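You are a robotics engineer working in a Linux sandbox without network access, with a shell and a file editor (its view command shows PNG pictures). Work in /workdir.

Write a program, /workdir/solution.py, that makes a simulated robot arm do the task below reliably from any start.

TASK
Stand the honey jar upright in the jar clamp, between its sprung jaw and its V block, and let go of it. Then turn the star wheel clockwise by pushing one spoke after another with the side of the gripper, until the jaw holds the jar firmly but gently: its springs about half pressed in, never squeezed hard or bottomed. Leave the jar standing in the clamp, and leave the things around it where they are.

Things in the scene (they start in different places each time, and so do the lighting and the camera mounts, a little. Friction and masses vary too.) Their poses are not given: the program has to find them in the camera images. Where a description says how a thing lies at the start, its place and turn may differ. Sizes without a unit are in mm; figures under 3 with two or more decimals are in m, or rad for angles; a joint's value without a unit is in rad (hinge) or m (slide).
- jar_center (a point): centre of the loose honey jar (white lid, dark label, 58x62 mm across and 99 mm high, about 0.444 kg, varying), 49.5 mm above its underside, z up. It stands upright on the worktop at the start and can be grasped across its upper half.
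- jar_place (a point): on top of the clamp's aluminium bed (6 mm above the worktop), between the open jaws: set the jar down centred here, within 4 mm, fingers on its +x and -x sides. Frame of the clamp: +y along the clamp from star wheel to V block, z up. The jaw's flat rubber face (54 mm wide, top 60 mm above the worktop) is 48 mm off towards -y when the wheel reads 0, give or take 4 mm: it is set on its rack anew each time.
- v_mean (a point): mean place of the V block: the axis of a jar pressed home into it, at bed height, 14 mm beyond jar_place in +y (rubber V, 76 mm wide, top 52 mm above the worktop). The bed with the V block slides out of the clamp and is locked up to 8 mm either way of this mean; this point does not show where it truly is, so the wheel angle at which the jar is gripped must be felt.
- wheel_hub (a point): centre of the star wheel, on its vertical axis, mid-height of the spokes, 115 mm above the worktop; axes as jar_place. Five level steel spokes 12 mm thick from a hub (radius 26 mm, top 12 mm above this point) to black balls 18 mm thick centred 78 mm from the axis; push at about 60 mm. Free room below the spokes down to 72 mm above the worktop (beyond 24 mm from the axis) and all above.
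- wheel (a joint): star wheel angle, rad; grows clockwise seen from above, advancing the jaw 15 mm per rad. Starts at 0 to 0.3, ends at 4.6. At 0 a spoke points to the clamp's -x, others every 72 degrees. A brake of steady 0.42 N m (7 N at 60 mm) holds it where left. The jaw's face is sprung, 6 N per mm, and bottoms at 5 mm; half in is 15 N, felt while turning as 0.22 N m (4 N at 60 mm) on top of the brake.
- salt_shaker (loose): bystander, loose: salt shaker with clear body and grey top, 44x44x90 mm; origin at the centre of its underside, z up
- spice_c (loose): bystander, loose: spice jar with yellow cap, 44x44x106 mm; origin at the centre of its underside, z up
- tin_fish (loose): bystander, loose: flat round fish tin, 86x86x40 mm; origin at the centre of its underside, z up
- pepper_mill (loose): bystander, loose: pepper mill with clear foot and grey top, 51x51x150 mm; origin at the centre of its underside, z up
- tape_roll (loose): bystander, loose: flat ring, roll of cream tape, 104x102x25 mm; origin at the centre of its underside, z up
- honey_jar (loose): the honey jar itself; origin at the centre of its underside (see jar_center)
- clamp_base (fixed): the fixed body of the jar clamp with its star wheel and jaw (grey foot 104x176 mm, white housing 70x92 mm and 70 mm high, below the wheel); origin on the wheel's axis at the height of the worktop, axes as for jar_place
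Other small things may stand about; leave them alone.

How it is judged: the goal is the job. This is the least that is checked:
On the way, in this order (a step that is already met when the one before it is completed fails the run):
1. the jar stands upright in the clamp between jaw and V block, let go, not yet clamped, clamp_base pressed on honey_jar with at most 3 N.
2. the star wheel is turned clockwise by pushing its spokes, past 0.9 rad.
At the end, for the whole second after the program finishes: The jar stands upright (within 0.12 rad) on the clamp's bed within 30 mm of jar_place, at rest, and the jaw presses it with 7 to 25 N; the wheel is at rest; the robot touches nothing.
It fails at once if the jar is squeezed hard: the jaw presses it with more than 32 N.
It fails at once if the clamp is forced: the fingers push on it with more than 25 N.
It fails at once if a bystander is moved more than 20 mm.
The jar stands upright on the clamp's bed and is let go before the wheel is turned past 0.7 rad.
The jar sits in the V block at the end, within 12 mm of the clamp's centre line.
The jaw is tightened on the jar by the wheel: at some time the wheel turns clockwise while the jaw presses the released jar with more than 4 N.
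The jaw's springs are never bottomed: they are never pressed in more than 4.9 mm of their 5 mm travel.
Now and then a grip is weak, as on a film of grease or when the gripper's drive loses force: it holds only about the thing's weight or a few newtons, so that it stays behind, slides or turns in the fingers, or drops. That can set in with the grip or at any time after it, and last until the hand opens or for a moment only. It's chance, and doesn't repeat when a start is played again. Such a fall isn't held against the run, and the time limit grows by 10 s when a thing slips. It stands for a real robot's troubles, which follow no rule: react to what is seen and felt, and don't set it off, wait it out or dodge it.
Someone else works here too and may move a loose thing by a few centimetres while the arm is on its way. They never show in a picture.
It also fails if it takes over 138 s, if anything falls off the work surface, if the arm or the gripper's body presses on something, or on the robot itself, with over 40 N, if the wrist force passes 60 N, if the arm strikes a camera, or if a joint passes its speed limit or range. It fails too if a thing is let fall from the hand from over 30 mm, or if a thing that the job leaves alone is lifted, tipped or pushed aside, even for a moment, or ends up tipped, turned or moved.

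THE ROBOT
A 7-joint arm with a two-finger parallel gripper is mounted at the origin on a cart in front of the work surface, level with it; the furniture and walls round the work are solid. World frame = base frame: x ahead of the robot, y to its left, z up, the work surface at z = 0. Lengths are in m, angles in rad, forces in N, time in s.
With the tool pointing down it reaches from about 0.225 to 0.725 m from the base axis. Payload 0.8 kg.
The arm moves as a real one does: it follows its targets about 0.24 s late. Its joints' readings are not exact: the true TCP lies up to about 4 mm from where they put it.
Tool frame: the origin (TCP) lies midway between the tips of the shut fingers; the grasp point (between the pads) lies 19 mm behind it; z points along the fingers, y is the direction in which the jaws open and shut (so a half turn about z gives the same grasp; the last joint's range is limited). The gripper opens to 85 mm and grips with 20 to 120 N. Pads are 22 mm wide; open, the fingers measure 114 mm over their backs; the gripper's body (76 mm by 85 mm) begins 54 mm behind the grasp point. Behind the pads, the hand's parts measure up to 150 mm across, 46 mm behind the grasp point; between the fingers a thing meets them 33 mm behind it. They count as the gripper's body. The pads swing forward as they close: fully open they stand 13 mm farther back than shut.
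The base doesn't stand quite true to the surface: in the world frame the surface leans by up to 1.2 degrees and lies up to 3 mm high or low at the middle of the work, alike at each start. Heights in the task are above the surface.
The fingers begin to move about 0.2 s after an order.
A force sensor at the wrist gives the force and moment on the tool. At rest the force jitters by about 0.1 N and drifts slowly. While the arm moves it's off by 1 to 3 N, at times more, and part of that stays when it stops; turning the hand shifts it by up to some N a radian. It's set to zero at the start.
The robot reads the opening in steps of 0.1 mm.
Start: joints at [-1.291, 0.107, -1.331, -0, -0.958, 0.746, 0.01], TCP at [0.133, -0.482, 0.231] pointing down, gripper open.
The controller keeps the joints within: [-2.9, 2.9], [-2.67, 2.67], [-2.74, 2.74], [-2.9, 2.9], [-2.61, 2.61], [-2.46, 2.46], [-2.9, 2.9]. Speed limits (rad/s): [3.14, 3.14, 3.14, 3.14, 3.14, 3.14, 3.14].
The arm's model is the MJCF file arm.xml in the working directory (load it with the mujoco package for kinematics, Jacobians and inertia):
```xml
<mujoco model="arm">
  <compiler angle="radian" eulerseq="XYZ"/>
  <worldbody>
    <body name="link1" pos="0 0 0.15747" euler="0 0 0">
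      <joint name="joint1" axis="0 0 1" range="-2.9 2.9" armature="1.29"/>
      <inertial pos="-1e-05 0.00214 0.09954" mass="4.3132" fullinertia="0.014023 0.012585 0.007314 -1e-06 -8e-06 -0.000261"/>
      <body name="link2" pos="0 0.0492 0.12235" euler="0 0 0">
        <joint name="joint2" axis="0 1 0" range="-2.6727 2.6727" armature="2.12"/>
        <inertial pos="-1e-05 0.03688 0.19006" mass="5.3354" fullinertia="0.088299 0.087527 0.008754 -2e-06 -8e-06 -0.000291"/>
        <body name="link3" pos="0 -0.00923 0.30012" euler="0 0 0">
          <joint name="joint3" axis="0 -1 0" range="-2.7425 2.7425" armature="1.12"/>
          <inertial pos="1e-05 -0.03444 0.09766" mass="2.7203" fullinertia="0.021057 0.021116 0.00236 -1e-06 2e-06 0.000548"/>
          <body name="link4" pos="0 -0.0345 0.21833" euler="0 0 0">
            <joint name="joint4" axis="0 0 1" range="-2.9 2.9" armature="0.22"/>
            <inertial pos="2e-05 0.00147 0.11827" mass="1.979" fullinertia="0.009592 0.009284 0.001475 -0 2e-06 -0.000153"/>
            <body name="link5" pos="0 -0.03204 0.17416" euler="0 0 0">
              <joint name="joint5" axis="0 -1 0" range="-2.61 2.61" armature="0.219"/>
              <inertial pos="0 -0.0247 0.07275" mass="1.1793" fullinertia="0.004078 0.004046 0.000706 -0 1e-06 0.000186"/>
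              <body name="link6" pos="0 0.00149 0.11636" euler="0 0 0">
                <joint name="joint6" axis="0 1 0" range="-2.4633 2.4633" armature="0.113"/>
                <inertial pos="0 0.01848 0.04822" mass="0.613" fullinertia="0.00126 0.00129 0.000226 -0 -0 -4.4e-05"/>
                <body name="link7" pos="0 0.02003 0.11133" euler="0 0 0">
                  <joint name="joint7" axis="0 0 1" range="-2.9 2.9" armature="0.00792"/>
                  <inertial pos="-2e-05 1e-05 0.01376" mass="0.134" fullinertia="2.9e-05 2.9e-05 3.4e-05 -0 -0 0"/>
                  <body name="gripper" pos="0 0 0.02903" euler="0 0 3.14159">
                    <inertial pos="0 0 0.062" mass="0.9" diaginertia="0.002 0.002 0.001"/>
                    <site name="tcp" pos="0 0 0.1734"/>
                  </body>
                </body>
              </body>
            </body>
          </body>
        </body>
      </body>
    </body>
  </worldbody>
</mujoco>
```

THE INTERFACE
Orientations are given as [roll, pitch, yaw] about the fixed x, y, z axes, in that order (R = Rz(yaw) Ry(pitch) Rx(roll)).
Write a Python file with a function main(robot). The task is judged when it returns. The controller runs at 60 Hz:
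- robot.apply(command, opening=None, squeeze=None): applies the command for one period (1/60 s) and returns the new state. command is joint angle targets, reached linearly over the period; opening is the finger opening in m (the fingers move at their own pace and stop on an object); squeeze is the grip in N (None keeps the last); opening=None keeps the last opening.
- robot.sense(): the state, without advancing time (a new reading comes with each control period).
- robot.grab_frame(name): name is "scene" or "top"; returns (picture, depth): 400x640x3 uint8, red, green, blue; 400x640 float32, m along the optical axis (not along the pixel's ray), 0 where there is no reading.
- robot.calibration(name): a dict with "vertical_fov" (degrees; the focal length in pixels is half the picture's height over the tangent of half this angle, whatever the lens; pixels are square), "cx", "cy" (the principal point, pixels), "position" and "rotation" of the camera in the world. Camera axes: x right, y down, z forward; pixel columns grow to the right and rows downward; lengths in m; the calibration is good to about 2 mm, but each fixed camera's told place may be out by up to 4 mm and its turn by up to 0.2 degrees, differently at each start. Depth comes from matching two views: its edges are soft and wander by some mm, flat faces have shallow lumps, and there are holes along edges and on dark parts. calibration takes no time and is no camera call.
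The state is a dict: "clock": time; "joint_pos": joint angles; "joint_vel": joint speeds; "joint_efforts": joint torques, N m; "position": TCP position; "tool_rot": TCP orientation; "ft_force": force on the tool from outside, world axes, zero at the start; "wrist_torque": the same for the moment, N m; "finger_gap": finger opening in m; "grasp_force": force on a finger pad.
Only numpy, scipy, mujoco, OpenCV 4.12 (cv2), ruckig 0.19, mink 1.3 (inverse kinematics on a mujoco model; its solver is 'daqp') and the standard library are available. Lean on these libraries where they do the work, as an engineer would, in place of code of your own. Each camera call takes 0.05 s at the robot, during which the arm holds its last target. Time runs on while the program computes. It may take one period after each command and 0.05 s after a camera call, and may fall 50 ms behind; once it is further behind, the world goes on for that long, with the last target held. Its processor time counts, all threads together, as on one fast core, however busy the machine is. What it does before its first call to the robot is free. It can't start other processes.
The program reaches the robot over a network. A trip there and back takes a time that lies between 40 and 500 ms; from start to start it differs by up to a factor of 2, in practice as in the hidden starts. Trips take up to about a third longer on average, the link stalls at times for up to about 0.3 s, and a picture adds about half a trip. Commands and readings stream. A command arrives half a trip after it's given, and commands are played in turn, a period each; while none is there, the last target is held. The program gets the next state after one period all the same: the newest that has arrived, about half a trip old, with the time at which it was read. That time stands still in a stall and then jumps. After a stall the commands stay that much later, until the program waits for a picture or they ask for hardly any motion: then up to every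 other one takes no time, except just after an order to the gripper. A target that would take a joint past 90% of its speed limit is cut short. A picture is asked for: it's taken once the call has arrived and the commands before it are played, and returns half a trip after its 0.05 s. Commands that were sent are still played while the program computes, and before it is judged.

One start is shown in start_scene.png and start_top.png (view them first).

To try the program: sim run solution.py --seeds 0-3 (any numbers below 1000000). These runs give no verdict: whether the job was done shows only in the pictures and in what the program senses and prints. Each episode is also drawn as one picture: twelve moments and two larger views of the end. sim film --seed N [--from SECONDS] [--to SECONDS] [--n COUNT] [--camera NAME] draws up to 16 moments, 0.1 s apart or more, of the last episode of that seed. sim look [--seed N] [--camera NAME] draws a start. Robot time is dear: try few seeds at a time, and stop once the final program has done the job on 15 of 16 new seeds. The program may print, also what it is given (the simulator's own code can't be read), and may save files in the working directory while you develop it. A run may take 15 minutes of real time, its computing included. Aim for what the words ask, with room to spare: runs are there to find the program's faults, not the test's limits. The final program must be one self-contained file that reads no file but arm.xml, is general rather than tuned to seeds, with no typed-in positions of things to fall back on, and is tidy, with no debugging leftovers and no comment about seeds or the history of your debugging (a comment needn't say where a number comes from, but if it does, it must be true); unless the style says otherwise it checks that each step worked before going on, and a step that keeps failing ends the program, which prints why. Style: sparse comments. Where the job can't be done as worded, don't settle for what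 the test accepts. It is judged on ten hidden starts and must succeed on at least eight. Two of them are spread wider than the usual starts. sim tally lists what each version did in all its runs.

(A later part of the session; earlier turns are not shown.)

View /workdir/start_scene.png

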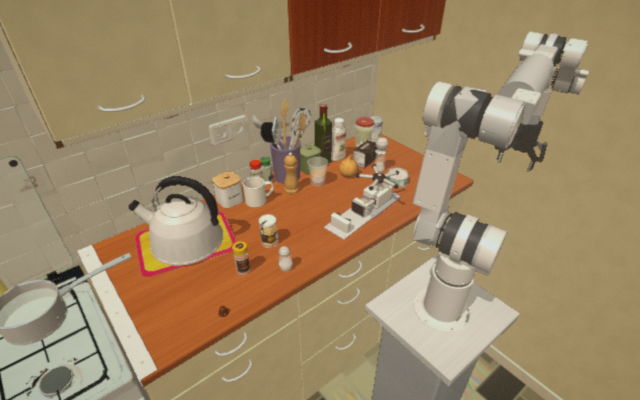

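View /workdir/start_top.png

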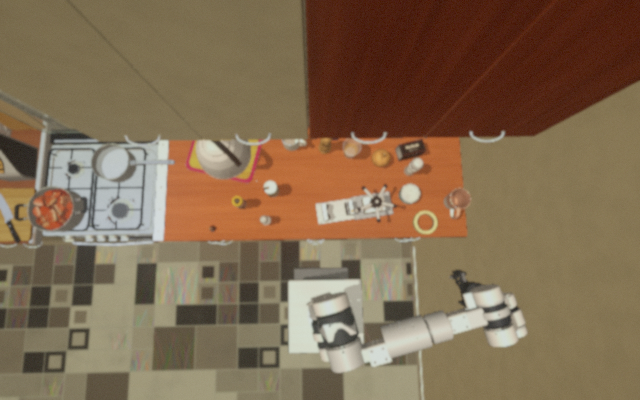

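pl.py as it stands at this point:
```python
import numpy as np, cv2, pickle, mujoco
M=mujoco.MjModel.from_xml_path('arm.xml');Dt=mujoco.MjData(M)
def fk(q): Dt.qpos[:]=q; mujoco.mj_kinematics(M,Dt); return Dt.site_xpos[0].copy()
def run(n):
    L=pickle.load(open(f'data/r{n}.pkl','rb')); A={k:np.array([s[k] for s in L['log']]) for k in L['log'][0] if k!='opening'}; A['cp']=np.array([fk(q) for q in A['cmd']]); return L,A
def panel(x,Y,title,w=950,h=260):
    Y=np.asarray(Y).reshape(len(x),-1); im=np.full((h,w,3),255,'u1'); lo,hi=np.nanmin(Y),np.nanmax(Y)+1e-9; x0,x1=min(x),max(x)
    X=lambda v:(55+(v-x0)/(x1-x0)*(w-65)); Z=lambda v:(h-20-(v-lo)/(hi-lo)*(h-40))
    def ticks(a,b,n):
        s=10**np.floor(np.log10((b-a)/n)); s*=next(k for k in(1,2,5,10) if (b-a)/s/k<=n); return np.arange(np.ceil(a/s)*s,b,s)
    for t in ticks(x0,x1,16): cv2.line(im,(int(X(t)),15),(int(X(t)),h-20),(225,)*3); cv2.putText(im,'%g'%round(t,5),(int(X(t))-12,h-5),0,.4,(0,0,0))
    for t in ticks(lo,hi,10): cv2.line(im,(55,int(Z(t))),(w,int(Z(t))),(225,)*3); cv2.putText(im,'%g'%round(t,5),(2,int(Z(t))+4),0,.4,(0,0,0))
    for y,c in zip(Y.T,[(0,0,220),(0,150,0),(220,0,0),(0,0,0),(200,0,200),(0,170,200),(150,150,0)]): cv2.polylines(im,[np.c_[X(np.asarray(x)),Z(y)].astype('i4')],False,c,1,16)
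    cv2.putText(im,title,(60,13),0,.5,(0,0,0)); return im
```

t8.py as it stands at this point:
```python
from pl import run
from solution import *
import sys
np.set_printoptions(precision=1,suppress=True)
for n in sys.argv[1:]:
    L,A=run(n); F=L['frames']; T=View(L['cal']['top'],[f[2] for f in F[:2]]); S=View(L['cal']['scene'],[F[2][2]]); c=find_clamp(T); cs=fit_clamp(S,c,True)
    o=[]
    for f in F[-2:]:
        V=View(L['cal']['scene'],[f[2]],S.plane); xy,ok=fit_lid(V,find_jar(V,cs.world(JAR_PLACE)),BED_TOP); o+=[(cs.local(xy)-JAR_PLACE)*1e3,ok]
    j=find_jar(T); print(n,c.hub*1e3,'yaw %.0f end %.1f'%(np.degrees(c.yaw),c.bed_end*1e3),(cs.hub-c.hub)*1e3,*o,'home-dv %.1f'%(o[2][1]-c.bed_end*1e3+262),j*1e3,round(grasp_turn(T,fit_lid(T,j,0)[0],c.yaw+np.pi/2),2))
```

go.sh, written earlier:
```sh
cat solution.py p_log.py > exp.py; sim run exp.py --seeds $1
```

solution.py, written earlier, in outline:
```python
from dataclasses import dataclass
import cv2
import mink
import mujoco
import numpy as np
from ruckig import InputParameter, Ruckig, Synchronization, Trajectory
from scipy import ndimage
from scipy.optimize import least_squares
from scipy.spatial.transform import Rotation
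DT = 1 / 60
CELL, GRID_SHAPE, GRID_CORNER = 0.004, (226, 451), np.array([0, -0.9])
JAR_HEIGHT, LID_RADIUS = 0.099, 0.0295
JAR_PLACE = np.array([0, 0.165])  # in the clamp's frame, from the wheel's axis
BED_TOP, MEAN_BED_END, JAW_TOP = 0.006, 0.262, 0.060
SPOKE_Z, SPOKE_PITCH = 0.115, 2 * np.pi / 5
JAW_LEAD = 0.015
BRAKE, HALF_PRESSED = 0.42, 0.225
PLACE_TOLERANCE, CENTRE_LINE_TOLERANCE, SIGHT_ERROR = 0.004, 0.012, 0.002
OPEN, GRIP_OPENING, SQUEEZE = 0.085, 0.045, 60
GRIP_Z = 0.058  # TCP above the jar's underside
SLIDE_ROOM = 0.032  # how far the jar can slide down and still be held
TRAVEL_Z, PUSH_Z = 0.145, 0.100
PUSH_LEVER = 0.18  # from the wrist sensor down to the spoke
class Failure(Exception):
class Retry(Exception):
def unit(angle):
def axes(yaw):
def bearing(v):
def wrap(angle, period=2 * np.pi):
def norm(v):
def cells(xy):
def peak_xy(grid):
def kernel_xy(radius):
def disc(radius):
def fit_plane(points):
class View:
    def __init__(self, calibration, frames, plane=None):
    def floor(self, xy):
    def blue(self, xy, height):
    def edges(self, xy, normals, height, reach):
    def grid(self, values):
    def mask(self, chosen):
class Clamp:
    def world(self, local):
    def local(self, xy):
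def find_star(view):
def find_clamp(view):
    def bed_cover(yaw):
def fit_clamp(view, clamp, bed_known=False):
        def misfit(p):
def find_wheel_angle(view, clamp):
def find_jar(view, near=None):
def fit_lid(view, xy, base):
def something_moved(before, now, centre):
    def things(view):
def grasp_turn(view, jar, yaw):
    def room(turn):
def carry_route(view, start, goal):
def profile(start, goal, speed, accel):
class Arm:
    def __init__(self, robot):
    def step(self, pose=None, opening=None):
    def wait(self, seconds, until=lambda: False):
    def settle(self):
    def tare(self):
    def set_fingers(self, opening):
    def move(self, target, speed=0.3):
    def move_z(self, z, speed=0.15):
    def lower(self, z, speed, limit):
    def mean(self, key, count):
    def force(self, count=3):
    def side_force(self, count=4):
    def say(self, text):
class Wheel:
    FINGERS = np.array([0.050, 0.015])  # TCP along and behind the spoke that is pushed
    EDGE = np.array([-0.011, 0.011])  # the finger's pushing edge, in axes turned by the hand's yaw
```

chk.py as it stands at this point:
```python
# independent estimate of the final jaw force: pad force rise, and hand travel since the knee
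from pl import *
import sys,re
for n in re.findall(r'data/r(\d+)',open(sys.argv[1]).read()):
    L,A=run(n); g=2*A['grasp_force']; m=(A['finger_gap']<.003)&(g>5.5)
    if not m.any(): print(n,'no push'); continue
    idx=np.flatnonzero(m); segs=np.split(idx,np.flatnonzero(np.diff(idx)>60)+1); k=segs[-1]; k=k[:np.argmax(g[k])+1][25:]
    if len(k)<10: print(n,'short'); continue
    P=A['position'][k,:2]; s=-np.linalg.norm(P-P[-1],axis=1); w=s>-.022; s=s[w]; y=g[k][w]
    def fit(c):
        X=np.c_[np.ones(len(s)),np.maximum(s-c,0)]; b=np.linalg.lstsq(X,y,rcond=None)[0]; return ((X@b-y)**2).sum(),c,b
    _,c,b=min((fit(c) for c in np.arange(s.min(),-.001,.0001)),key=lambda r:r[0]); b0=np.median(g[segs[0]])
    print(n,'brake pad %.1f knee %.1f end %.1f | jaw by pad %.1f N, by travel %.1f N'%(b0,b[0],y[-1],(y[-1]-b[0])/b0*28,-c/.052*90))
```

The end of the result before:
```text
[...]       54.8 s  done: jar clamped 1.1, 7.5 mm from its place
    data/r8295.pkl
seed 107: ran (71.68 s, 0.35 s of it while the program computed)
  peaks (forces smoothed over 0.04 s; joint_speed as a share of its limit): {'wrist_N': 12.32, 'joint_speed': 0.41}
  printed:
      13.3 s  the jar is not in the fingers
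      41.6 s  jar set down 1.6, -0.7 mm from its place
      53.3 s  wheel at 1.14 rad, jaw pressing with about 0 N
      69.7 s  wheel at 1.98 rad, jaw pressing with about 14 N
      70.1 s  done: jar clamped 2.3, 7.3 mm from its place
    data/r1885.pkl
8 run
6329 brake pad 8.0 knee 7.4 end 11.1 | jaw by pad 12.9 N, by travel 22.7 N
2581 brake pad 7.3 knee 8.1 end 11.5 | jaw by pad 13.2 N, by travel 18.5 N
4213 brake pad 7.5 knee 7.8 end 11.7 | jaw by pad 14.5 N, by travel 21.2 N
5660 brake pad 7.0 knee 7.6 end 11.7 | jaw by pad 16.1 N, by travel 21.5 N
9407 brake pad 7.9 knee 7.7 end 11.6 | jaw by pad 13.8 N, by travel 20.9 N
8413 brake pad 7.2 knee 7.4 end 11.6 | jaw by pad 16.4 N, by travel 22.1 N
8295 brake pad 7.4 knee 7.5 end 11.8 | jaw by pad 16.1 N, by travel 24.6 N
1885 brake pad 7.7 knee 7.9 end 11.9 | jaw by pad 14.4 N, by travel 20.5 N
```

```bash
cd /workdir; cp o.txt o1.txt; sh go.sh 108-115 | tee o.txt; python chk.py o.txt; ls pics
```

```text
seed 108: ran (67.78 s, 0.44 s of it while the program computed)
  peaks (forces smoothed over 0.04 s; joint_speed as a share of its limit): {'wrist_N': 15.14, 'joint_speed': 0.41}; upsets: ['honey_jar was moved 27 mm at 4.1 s']
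  printed:
       6.4 s  the jar or a thing near it has been moved
      36.2 s  jar set down 0.7, 0.9 mm from its place
      45.5 s  wheel at 0.85 rad, jaw pressing with about 0 N
      65.7 s  wheel at 2.17 rad, jaw pressing with about 15 N
      66.2 s  done: jar clamped 0.1, 10.2 mm from its place
    data/r6480.pkl
seed 109: ran (62.64 s, 0.41 s of it while the program computed)
  peaks (forces smoothed over 0.04 s; joint_speed as a share of its limit): {'wrist_N': 13.61, 'joint_speed': 0.42}
  printed:
      29.9 s  jar set down -1.4, 1.1 mm from its place
      39.5 s  wheel at 0.97 rad, jaw pressing with about 0 N
      60.6 s  wheel at 2.29 rad, jaw pressing with about 14 N
      61.1 s  done: jar clamped -1.1, 11.2 mm from its place
    data/r3661.pkl
seed 110: ran (77.03 s, 0.38 s of it while the program computed)
  peaks (forces smoothed over 0.04 s; joint_speed as a share of its limit): {'wrist_N': 12.23, 'joint_speed': 0.42}
  printed:
      32.5 s  jar set down -6.5, 4.9 mm from its place
      32.5 s  the jar stands too far from its place
      34.7 s  the jar already stands in its place
      46.1 s  wheel at 1.11 rad, jaw pressing with about 0 N
      61.6 s  wheel at 2.34 rad, jaw pressing with about 0 N
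      74.8 s  wheel at 2.80 rad, jaw pressing with about 14 N
      75.4 s  done: jar clamped -3.5, 16.2 mm from its place
    data/r3356.pkl
seed 111: ran (61.95 s, 0.38 s of it while the program computed)
  peaks (forces smoothed over 0.04 s; joint_speed as a share of its limit): {'wrist_N': 12.74, 'joint_speed': 0.42}
  printed:
      28.8 s  jar set down 0.5, 3.8 mm from its place
      39.5 s  wheel at 1.04 rad, jaw pressing with about 0 N
      59.7 s  wheel at 2.22 rad, jaw pressing with about 14 N
      60.3 s  done: jar clamped 1.1, 8.1 mm from its place
    data/r7951.pkl
seed 112: ran (68.73 s, 0.33 s of it while the program computed)
  peaks (forces smoothed over 0.04 s; joint_speed as a share of its limit): {'wrist_N': 12.57, 'joint_speed': 0.42}
  printed:
      30.8 s  jar set down -0.5, 1.4 mm from its place
      39.8 s  wheel at 0.62 rad, jaw pressing with about 0 N
      54.6 s  wheel at 1.86 rad, jaw pressing with about 0 N
      66.5 s  wheel at 2.14 rad, jaw pressing with about 14 N
      67.1 s  done: jar clamped -2.4, 14.7 mm from its place
    data/r7440.pkl
seed 113: ran (68.51 s, 0.36 s of it while the program computed)
  peaks (forces smoothed over 0.04 s; joint_speed as a share of its limit): {'wrist_N': 13.67, 'joint_speed': 0.41}
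  printed:
      27.7 s  jar set down 0.1, 0.6 mm from its place
      37.2 s  wheel at 1.08 rad, jaw pressing with about 0 N
      51.7 s  wheel at 2.33 rad, jaw pressing with about -0 N
      66.5 s  wheel at 3.00 rad, jaw pressing with about 14 N
      66.9 s  done: jar clamped -0.7, 21.0 mm from its place
    data/r2888.pkl
seed 114: ran (70.69 s, 0.33 s of it while the program computed)
  peaks (forces smoothed over 0.04 s; joint_speed as a share of its limit): {'wrist_N': 13.42, 'joint_speed': 0.41}
  printed:
      30.0 s  jar set down 0.6, -1.9 mm from its place
      40.0 s  wheel at 1.09 rad, jaw pressing with about 0 N
      56.5 s  wheel at 2.35 rad, jaw pressing with about 0 N
      68.5 s  wheel at 2.65 rad, jaw pressing with about 14 N
      69.0 s  done: jar clamped 2.1, 15.4 mm from its place
    data/r5849.pkl
seed 115: ran (59.76 s, 0.3 s of it while the program computed)
  peaks (forces smoothed over 0.04 s; joint_speed as a share of its limit): {'wrist_N': 12.4, 'joint_speed': 0.48}
  printed:
      28.8 s  jar set down 0.4, 0.4 mm from its place
      38.4 s  wheel at 0.93 rad, jaw pressing with about 0 N
      57.5 s  wheel at 2.11 rad, jaw pressing with about 14 N
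      58.1 s  done: jar clamped 1.2, 8.3 mm from its place
    data/r1706.pkl
seed 108 drawn, picture: /workdir/pics/film_38_108.png
seed 109 drawn, picture: /workdir/pics/film_38_109.png
seed 110 drawn, picture: /workdir/pics/film_38_110.png
seed 111 drawn, picture: /workdir/pics/film_38_111.png
seed 112 drawn, picture: /workdir/pics/film_38_112.png
seed 113 drawn, picture: /workdir/pics/film_38_113.png
seed 114 drawn, picture: /workdir/pics/film_38_114.png
seed 115 drawn, picture: /workdir/pics/film_38_115.png
8 run
6480 brake pad 7.9 knee 8.0 end 12.3 | jaw by pad 15.0 N, by travel 21.9 N
3661 brake pad 7.7 knee 7.4 end 11.9 | jaw by pad 16.2 N, by travel 23.2 N
3356 brake pad 7.6 knee 7.8 end 11.8 | jaw by pad 14.7 N, by travel 21.6 N
7951 brake pad 7.6 knee 7.4 end 11.8 | jaw by pad 16.0 N, by travel 23.1 N
7440 brake pad 7.5 knee 7.9 end 11.4 | jaw by pad 13.3 N, by travel 19.6 N
2888 brake pad 7.4 knee 7.9 end 11.7 | jaw by pad 14.5 N, by travel 18.3 N
5849 brake pad 7.4 knee 8.0 end 11.5 | jaw by pad 13.0 N, by travel 18.7 N
1706 brake pad 8.0 knee 7.8 end 11.9 | jaw by pad 14.1 N, by travel 20.4 N
film_10_1.png
film_10_2.png
film_14_0.png
film_14_1.png
film_14_2.png
film_14_3.png
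film_22_10.png
film_22_11.png
film_22_4.png
film_22_5.png
film_22_6.png
film_22_7.png
film_22_8.png
film_22_9.png
film_30_100.png
film_30_101.png
film_30_102.png
film_30_103.png
film_30_104.png
film_30_105.png
film_30_106.png
film_30_107.png
film_38_108.png
film_38_109.png
film_38_110.png
film_38_111.png
film_38_112.png
film_38_113.png
film_38_114.png
film_38_115.png
look_1.png
```

```bash
cd /workdir; cat > t9.py <<'E'
from pl import *
import re,glob
ns=re.findall(r'data/r(\d+)',open('o1.txt').read()+open('o.txt').read()); a=[];b=[]
for s,n in zip(range(100,116),ns):
    im=cv2.imread(glob.glob(f'pics/film_*_{s}.png')[0]); a.append(cv2.resize(im[830:1030,750:1030],None,fx=1.7,fy=1.7,interpolation=2))
    L,A=run(n); d=cv2.absdiff(L['frames'][2][2][0],L['frames'][-1][2][0])[130:330,180:440]; b.append(cv2.resize(cv2.add(d,d),None,fx=1.8,fy=1.8))
    h=(A['finger_gap']>.05)&(A['finger_gap']<.065)&(A['position'][:,2]>.075)&(A['grasp_force']>0); print(s,'min grip in air',A['grasp_force'][h].min().round(1))
    if s==110:
        c=[cv2.resize(L['frames'][k][2][0][150:260,290:440,::-1],None,fx=4,fy=4,interpolation=2) for k in(2,4,5)]; cv2.imwrite('c.png',np.hstack(c))
g=lambda x:np.vstack([np.hstack(x[i:i+4]) for i in range(0,16,4)])
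cv2.imwrite('a.png',g(a));cv2.imwrite('b.png',g(b))
E
python t9.py; python t8.py $(cat o1.txt o.txt | grep -oP 'data/r\K\d+')
```

View /workdir/a.png

View /workdir/b.png

View /workdir/c.png

```text
100 min grip in air 64.3
101 min grip in air 64.0
102 min grip in air 64.3
103 min grip in air 63.8
104 min grip in air 64.8
105 min grip in air 64.5
106 min grip in air 64.5
107 min grip in air 16.2
108 min grip in air 64.2
109 min grip in air 64.2
110 min grip in air 64.6
111 min grip in air 64.0
112 min grip in air 64.3
113 min grip in air 64.9
114 min grip in air 64.2
115 min grip in air 64.5
6329 [ 441.4 -105.2] yaw -16 end 260.9 [ 3.8 -0.8] [0.6 0.7] True [ 1.8 18.3] True home-dv 19.5 [476. 384.] 0.0
2581 [ 461.3 -269.2] yaw 3 end 264.3 [6.  0.6] [1.  0.4] True [ 2.9 18.9] True home-dv 16.6 [440. 268.] 0.0
4213 [493.2 -48.5] yaw -7 end 258.3 [-2.6 -4.5] [1.1 0.2] True [-0.1 13.9] True home-dv 17.7 [504. 284.] 0.0
5660 [ 483.6 -175.4] yaw 12 end 251.8 [ -0.6 -12.7] [-1.3  1.6] True [-1.2  8.8] True home-dv 19.0 [420. 468.] 0.0
9407 [513.9 -81.5] yaw -13 end 263.4 [ 7.7 -4.6] [2.7 1.5] True [ 5.6 19. ] True home-dv 17.5 [376. 200.] 0.0
8413 [ 425.8 -157.9] yaw -0 end 254.2 [  0.2 -10.1] [-0.7  1.1] True [ 0.2 10.8] True home-dv 18.6 [408. 152.] 0.0
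8295 [ 470.1 -184.7] yaw -2 end 251.1 [6.8 2.7] [-2.  -2.9] False [1.1 7.5] True home-dv 18.3 [580. 120.] -0.7
1885 [ 499. -178.] yaw 8 end 250.9 [-0.4  3.7] [ 1.6 -0.7] True [2.3 7.3] True home-dv 18.3 [420. 156.] 0.0
6480 [ 530.1 -162.9] yaw -5 end 252.0 [-7.4  2.1] [0.7 0.9] True [ 0.1 10.2] True home-dv 20.1 [440. 260.] 0.0
3661 [ 410.6 -184.2] yaw -6 end 252.9 [4.9 8.1] [-1.4  1.1] True [-1.1 11.2] True home-dv 20.4 [480. 320.] -0.17
3356 [ 441.9 -207.4] yaw -0 end 263.9 [7.2 1.4] [-0.9 -3.2] True [-3.5 16.2] True home-dv 14.3 [492. 476.] -0.17
7951 [ 443.6 -133.6] yaw 5 end 250.8 [-1.8  1.3] [0.5 3.8] False [1.1 8.1] True home-dv 19.3 [520. 204.] 0.0
7440 [ 442.1 -102.2] yaw -17 end 258.8 [ 5.6 -8.6] [-0.5  1.4] True [-2.4 14.7] True home-dv 18.0 [408. 480.] 0.0
2888 [ 486.7 -171. ] yaw 3 end 266.1 [-1.9  0. ] [0.1 0.6] True [-0.7 21. ] True home-dv 16.9 [412. 216.] 0.0
5849 [ 510.  -167.7] yaw 7 end 260.2 [8.4 7.7] [ 0.6 -1.9] True [ 2.1 15.4] True home-dv 17.2 [456. 308.] 0.0
1706 [510.4 -48. ] yaw 11 end 252.5 [ 7.1 -3.3] [0.4 0.4] True [1.2 8.3] True home-dv 17.9 [444. 268.] 0.52
```

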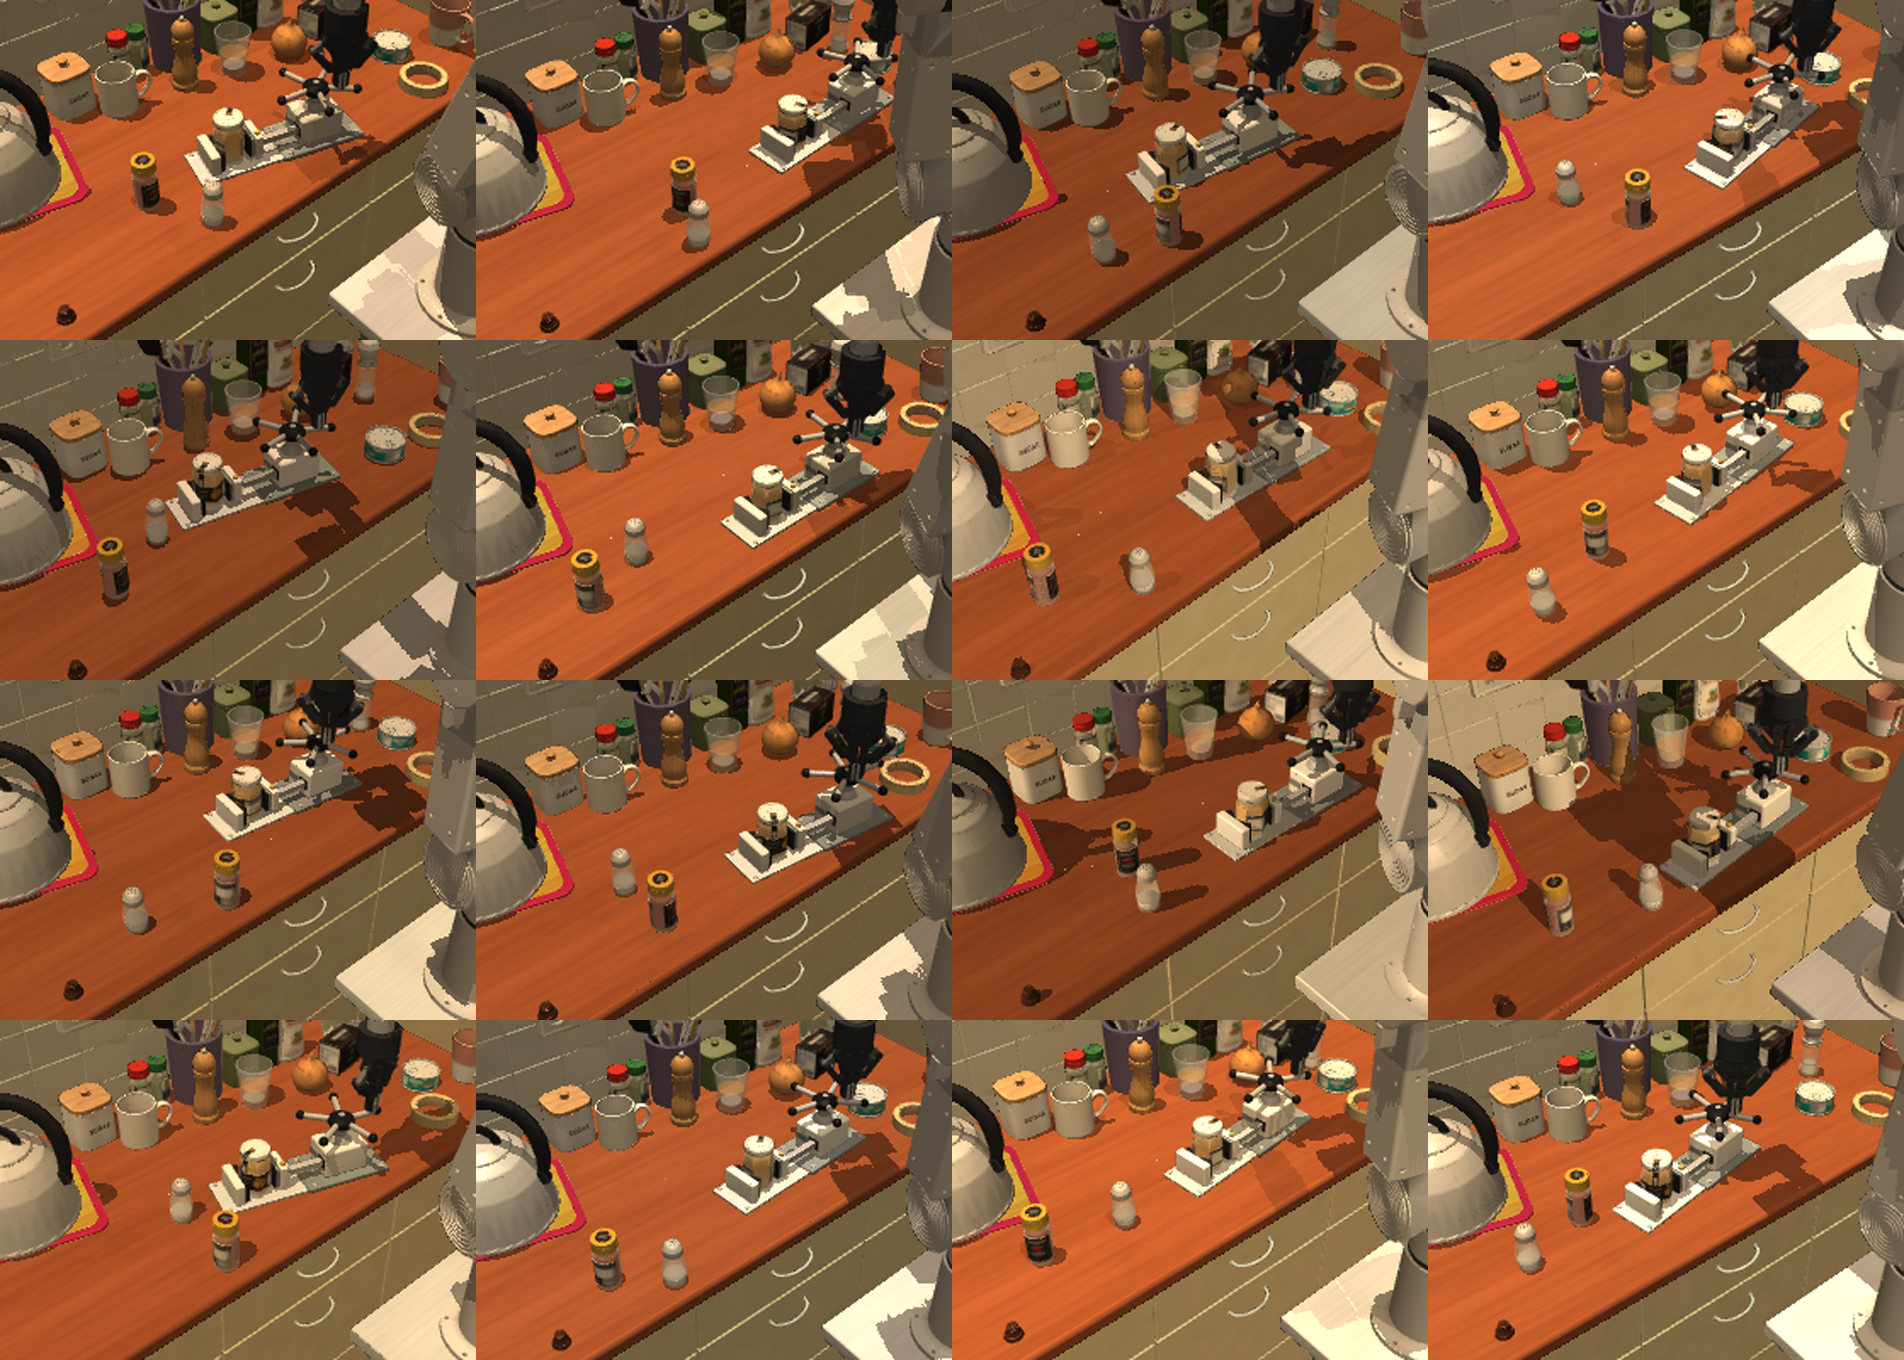

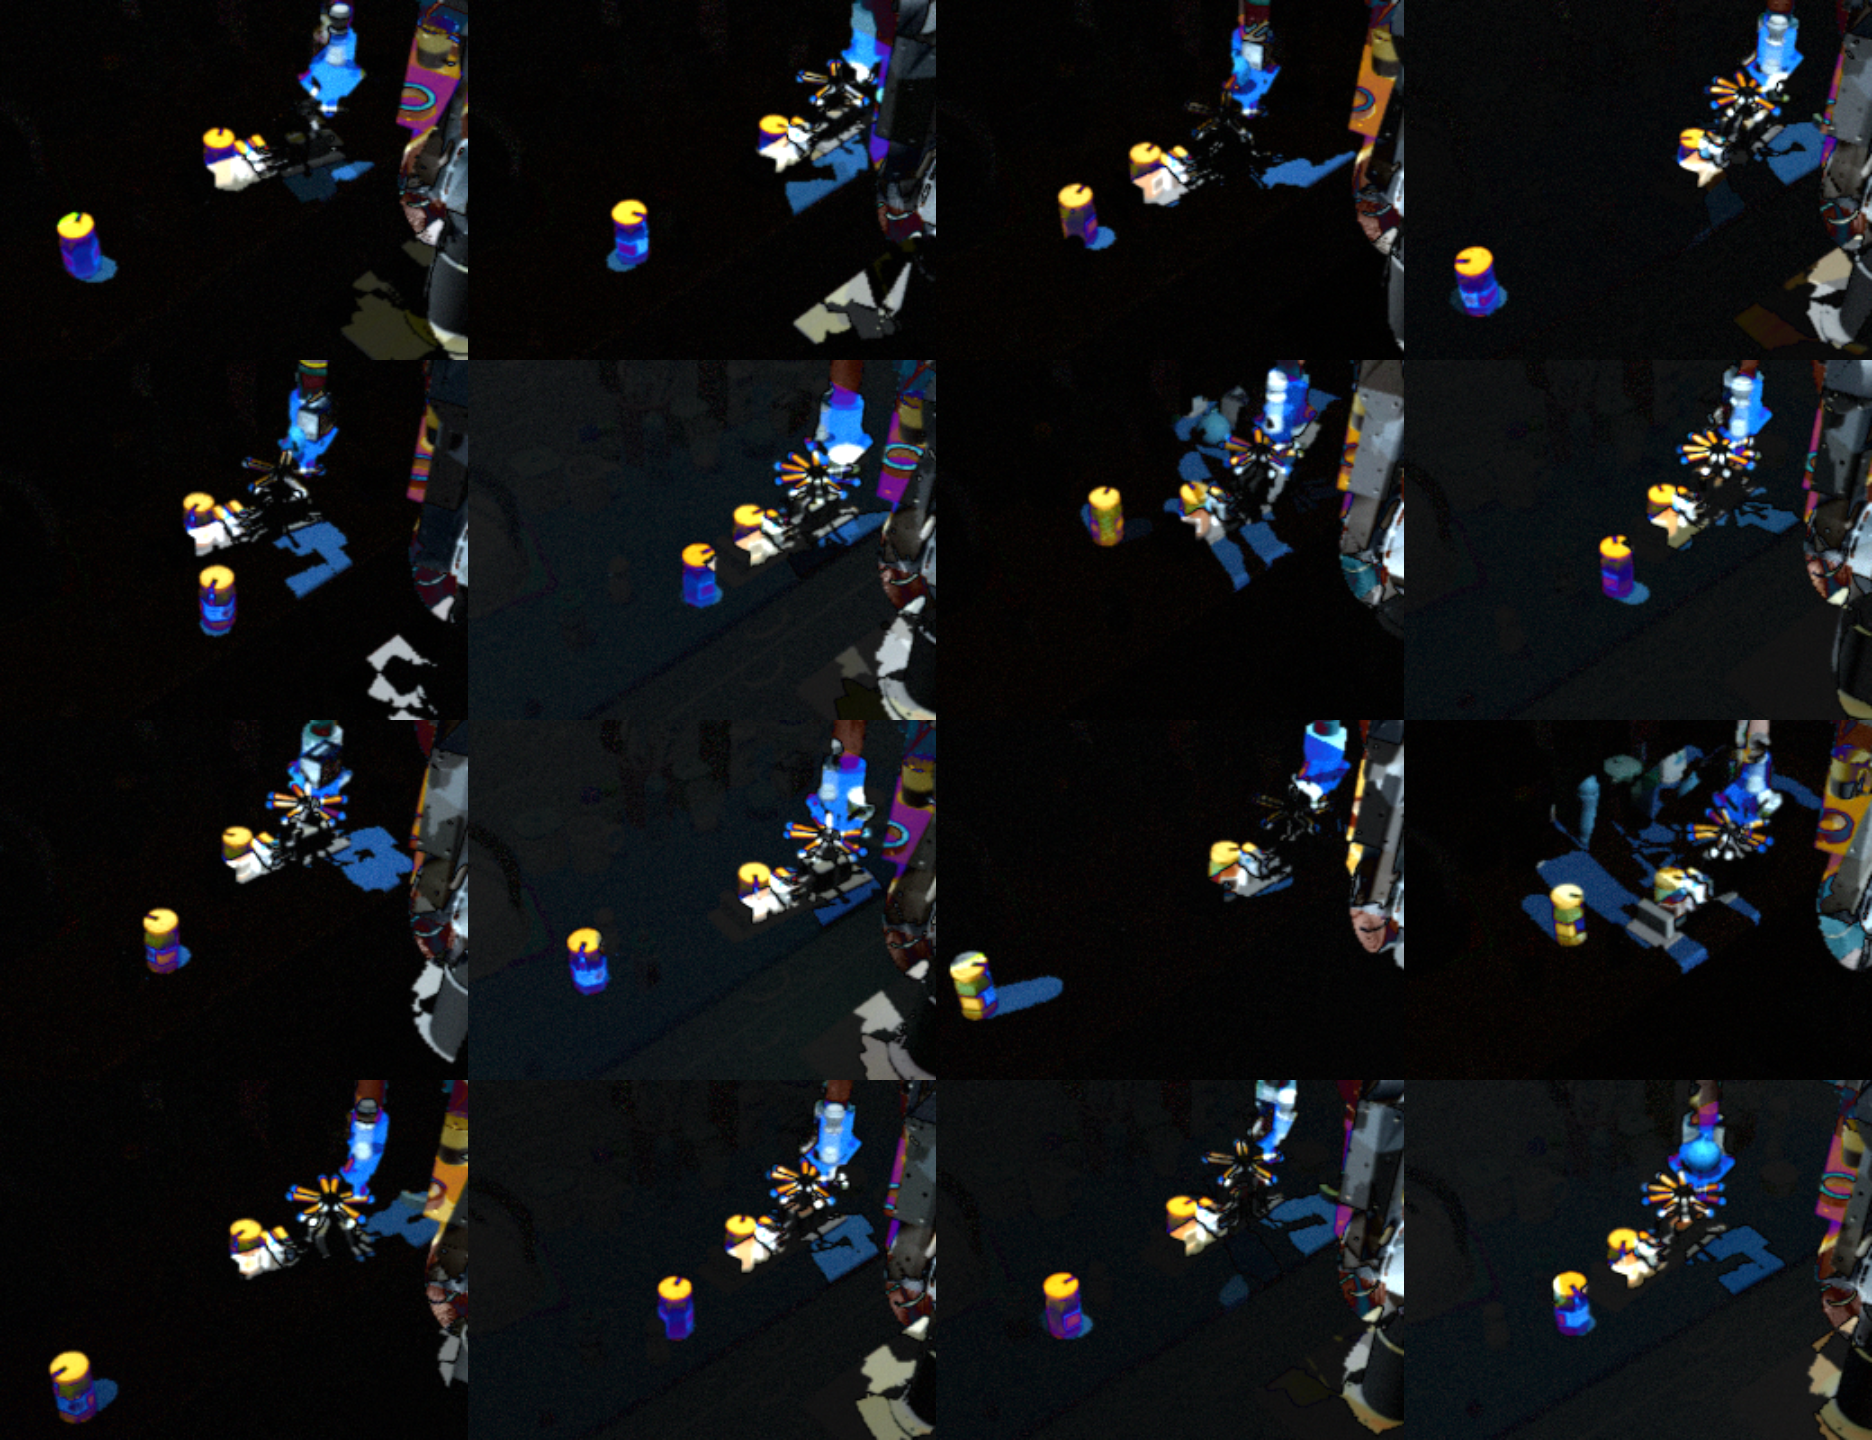

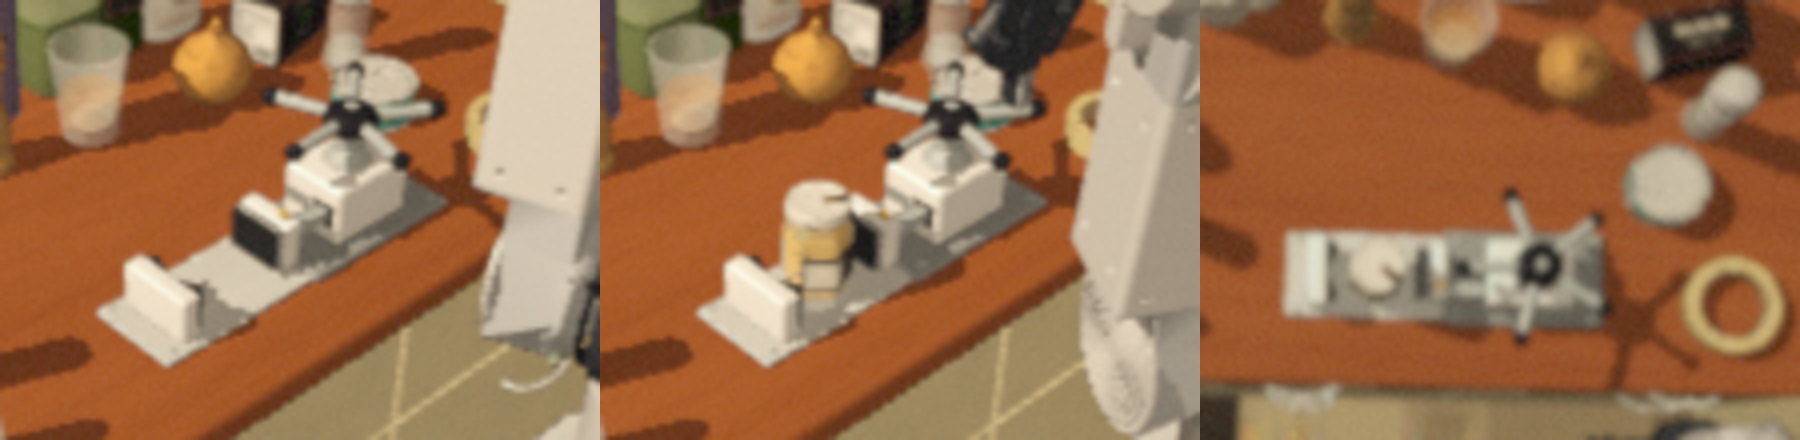

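```bash
cd /workdir; cat solution.py p_log.py | cmp - exp.py && echo "tested code is the final code"; mkdir -p dev; mv t?.py v?.py viz.py pl.py p_*.py cap.py chk.py exp.py go.sh o*.txt a.png b.png c.png data dev/; python -c "import solution"; rm -rf __pycache__; grep -n '#\|open(\|pickle\|seed' solution.py; sim tally; ls
```

```text
tested code is the final code
17:JAR_PLACE = np.array([0, 0.165])  # in the clamp's frame, from the wheel's axis
25:GRIP_Z = 0.058  # TCP above the jar's underside
26:SLIDE_ROOM = 0.032  # how far the jar can slide down and still be held
28:PUSH_LEVER = 0.18  # from the wrist sensor down to the spoke
59:# ---------------------------------------------------------------- seeing
247:# ---------------------------------------------------------------- planning
295:# ---------------------------------------------------------------- moving
304:        # A low, flat wrist stays under the wall cupboards.
384:    FINGERS = np.array([0.050, 0.015])  # TCP along and behind the spoke that is pushed
385:    EDGE = np.array([-0.011, 0.011])  # the finger's pushing edge, in axes turned by the hand's yaw
386:    SKEW = 0.15  # makes that edge, not the inner one, meet the spoke
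388:    STIFFNESS = 1.15  # N m per rad of the hand's travel: jaw springs and arm in series
389:    DRIFT = 0.13  # N m per rad put down to the sensor; the springs add ten times that
480:# ---------------------------------------------------------------- the job
631:        # Of the two like yaws, the one that keeps the last joint nearer its middle.
642:        # Stand back over the wheel, so that the lid is neither hidden nor shaded.
version 1, cap.py: 8 runs, on seeds 0-7; peak wrist force 1 N, highest fall 0 mm, largest shift of a thing to be left alone 0 mm
version 2, exp.py: 2 runs, on seeds 1-2; peak wrist force 37 N, highest fall 1 mm, largest shift of a thing to be left alone 0 mm
version 3, exp.py: 4 runs, on seeds 0-3; peak wrist force 13 N, highest fall 0 mm, largest shift of a thing to be left alone 0 mm
version 4, exp.py: 8 runs, on seeds 4-11; peak wrist force 13 N, highest fall 0 mm, largest shift of a thing to be left alone 0 mm
version 5, exp.py: 16 runs, on seeds 100-115; peak wrist force 15 N, highest fall 0 mm, largest shift of a thing to be left alone 0 mm
The program as it stands hasn't run.
arm.xml
dev
pics
solution.py
start_scene.png
start_top.png
```

```bash
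cd /workdir; sim run solution.py --seeds 200-201; sim tally | tail -2
```

```text
seed 200: ran (72.6 s, 0.23 s of it while the program computed)
  peaks (forces smoothed over 0.04 s; joint_speed as a share of its limit): {'wrist_N': 12.52, 'joint_speed': 0.42}
  printed:
      32.5 s  jar set down -0.4, 0.7 mm from its place
      41.9 s  wheel at 0.84 rad, jaw pressing with about 0 N
      58.4 s  wheel at 2.09 rad, jaw pressing with about 0 N
      70.2 s  wheel at 2.31 rad, jaw pressing with about 14 N
      70.9 s  done: jar clamped -2.7, 13.7 mm from its place
seed 201: ran (67.03 s, 0.28 s of it while the program computed)
  peaks (forces smoothed over 0.04 s; joint_speed as a share of its limit): {'wrist_N': 12.66, 'joint_speed': 0.42}
  printed:
      27.9 s  jar set down -1.8, 1.1 mm from its place
      36.9 s  wheel at 1.01 rad, jaw pressing with about 0 N
      53.9 s  wheel at 2.25 rad, jaw pressing with about 0 N
      65.1 s  wheel at 2.44 rad, jaw pressing with about 14 N
      65.5 s  done: jar clamped 0.3, 13.0 mm from its place
seed 200 drawn, picture: /workdir/pics/film_40_200.png
seed 201 drawn, picture: /workdir/pics/film_40_201.png
2 run
version 5, exp.py: 16 runs, on seeds 100-115; peak wrist force 15 N, highest fall 0 mm, largest shift of a thing to be left alone 0 mm
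version 6, solution.py as it stands: 2 runs, on seeds 200-201; peak wrist force 13 N, highest fall 0 mm, largest shift of a thing to be left alone 0 mm
```

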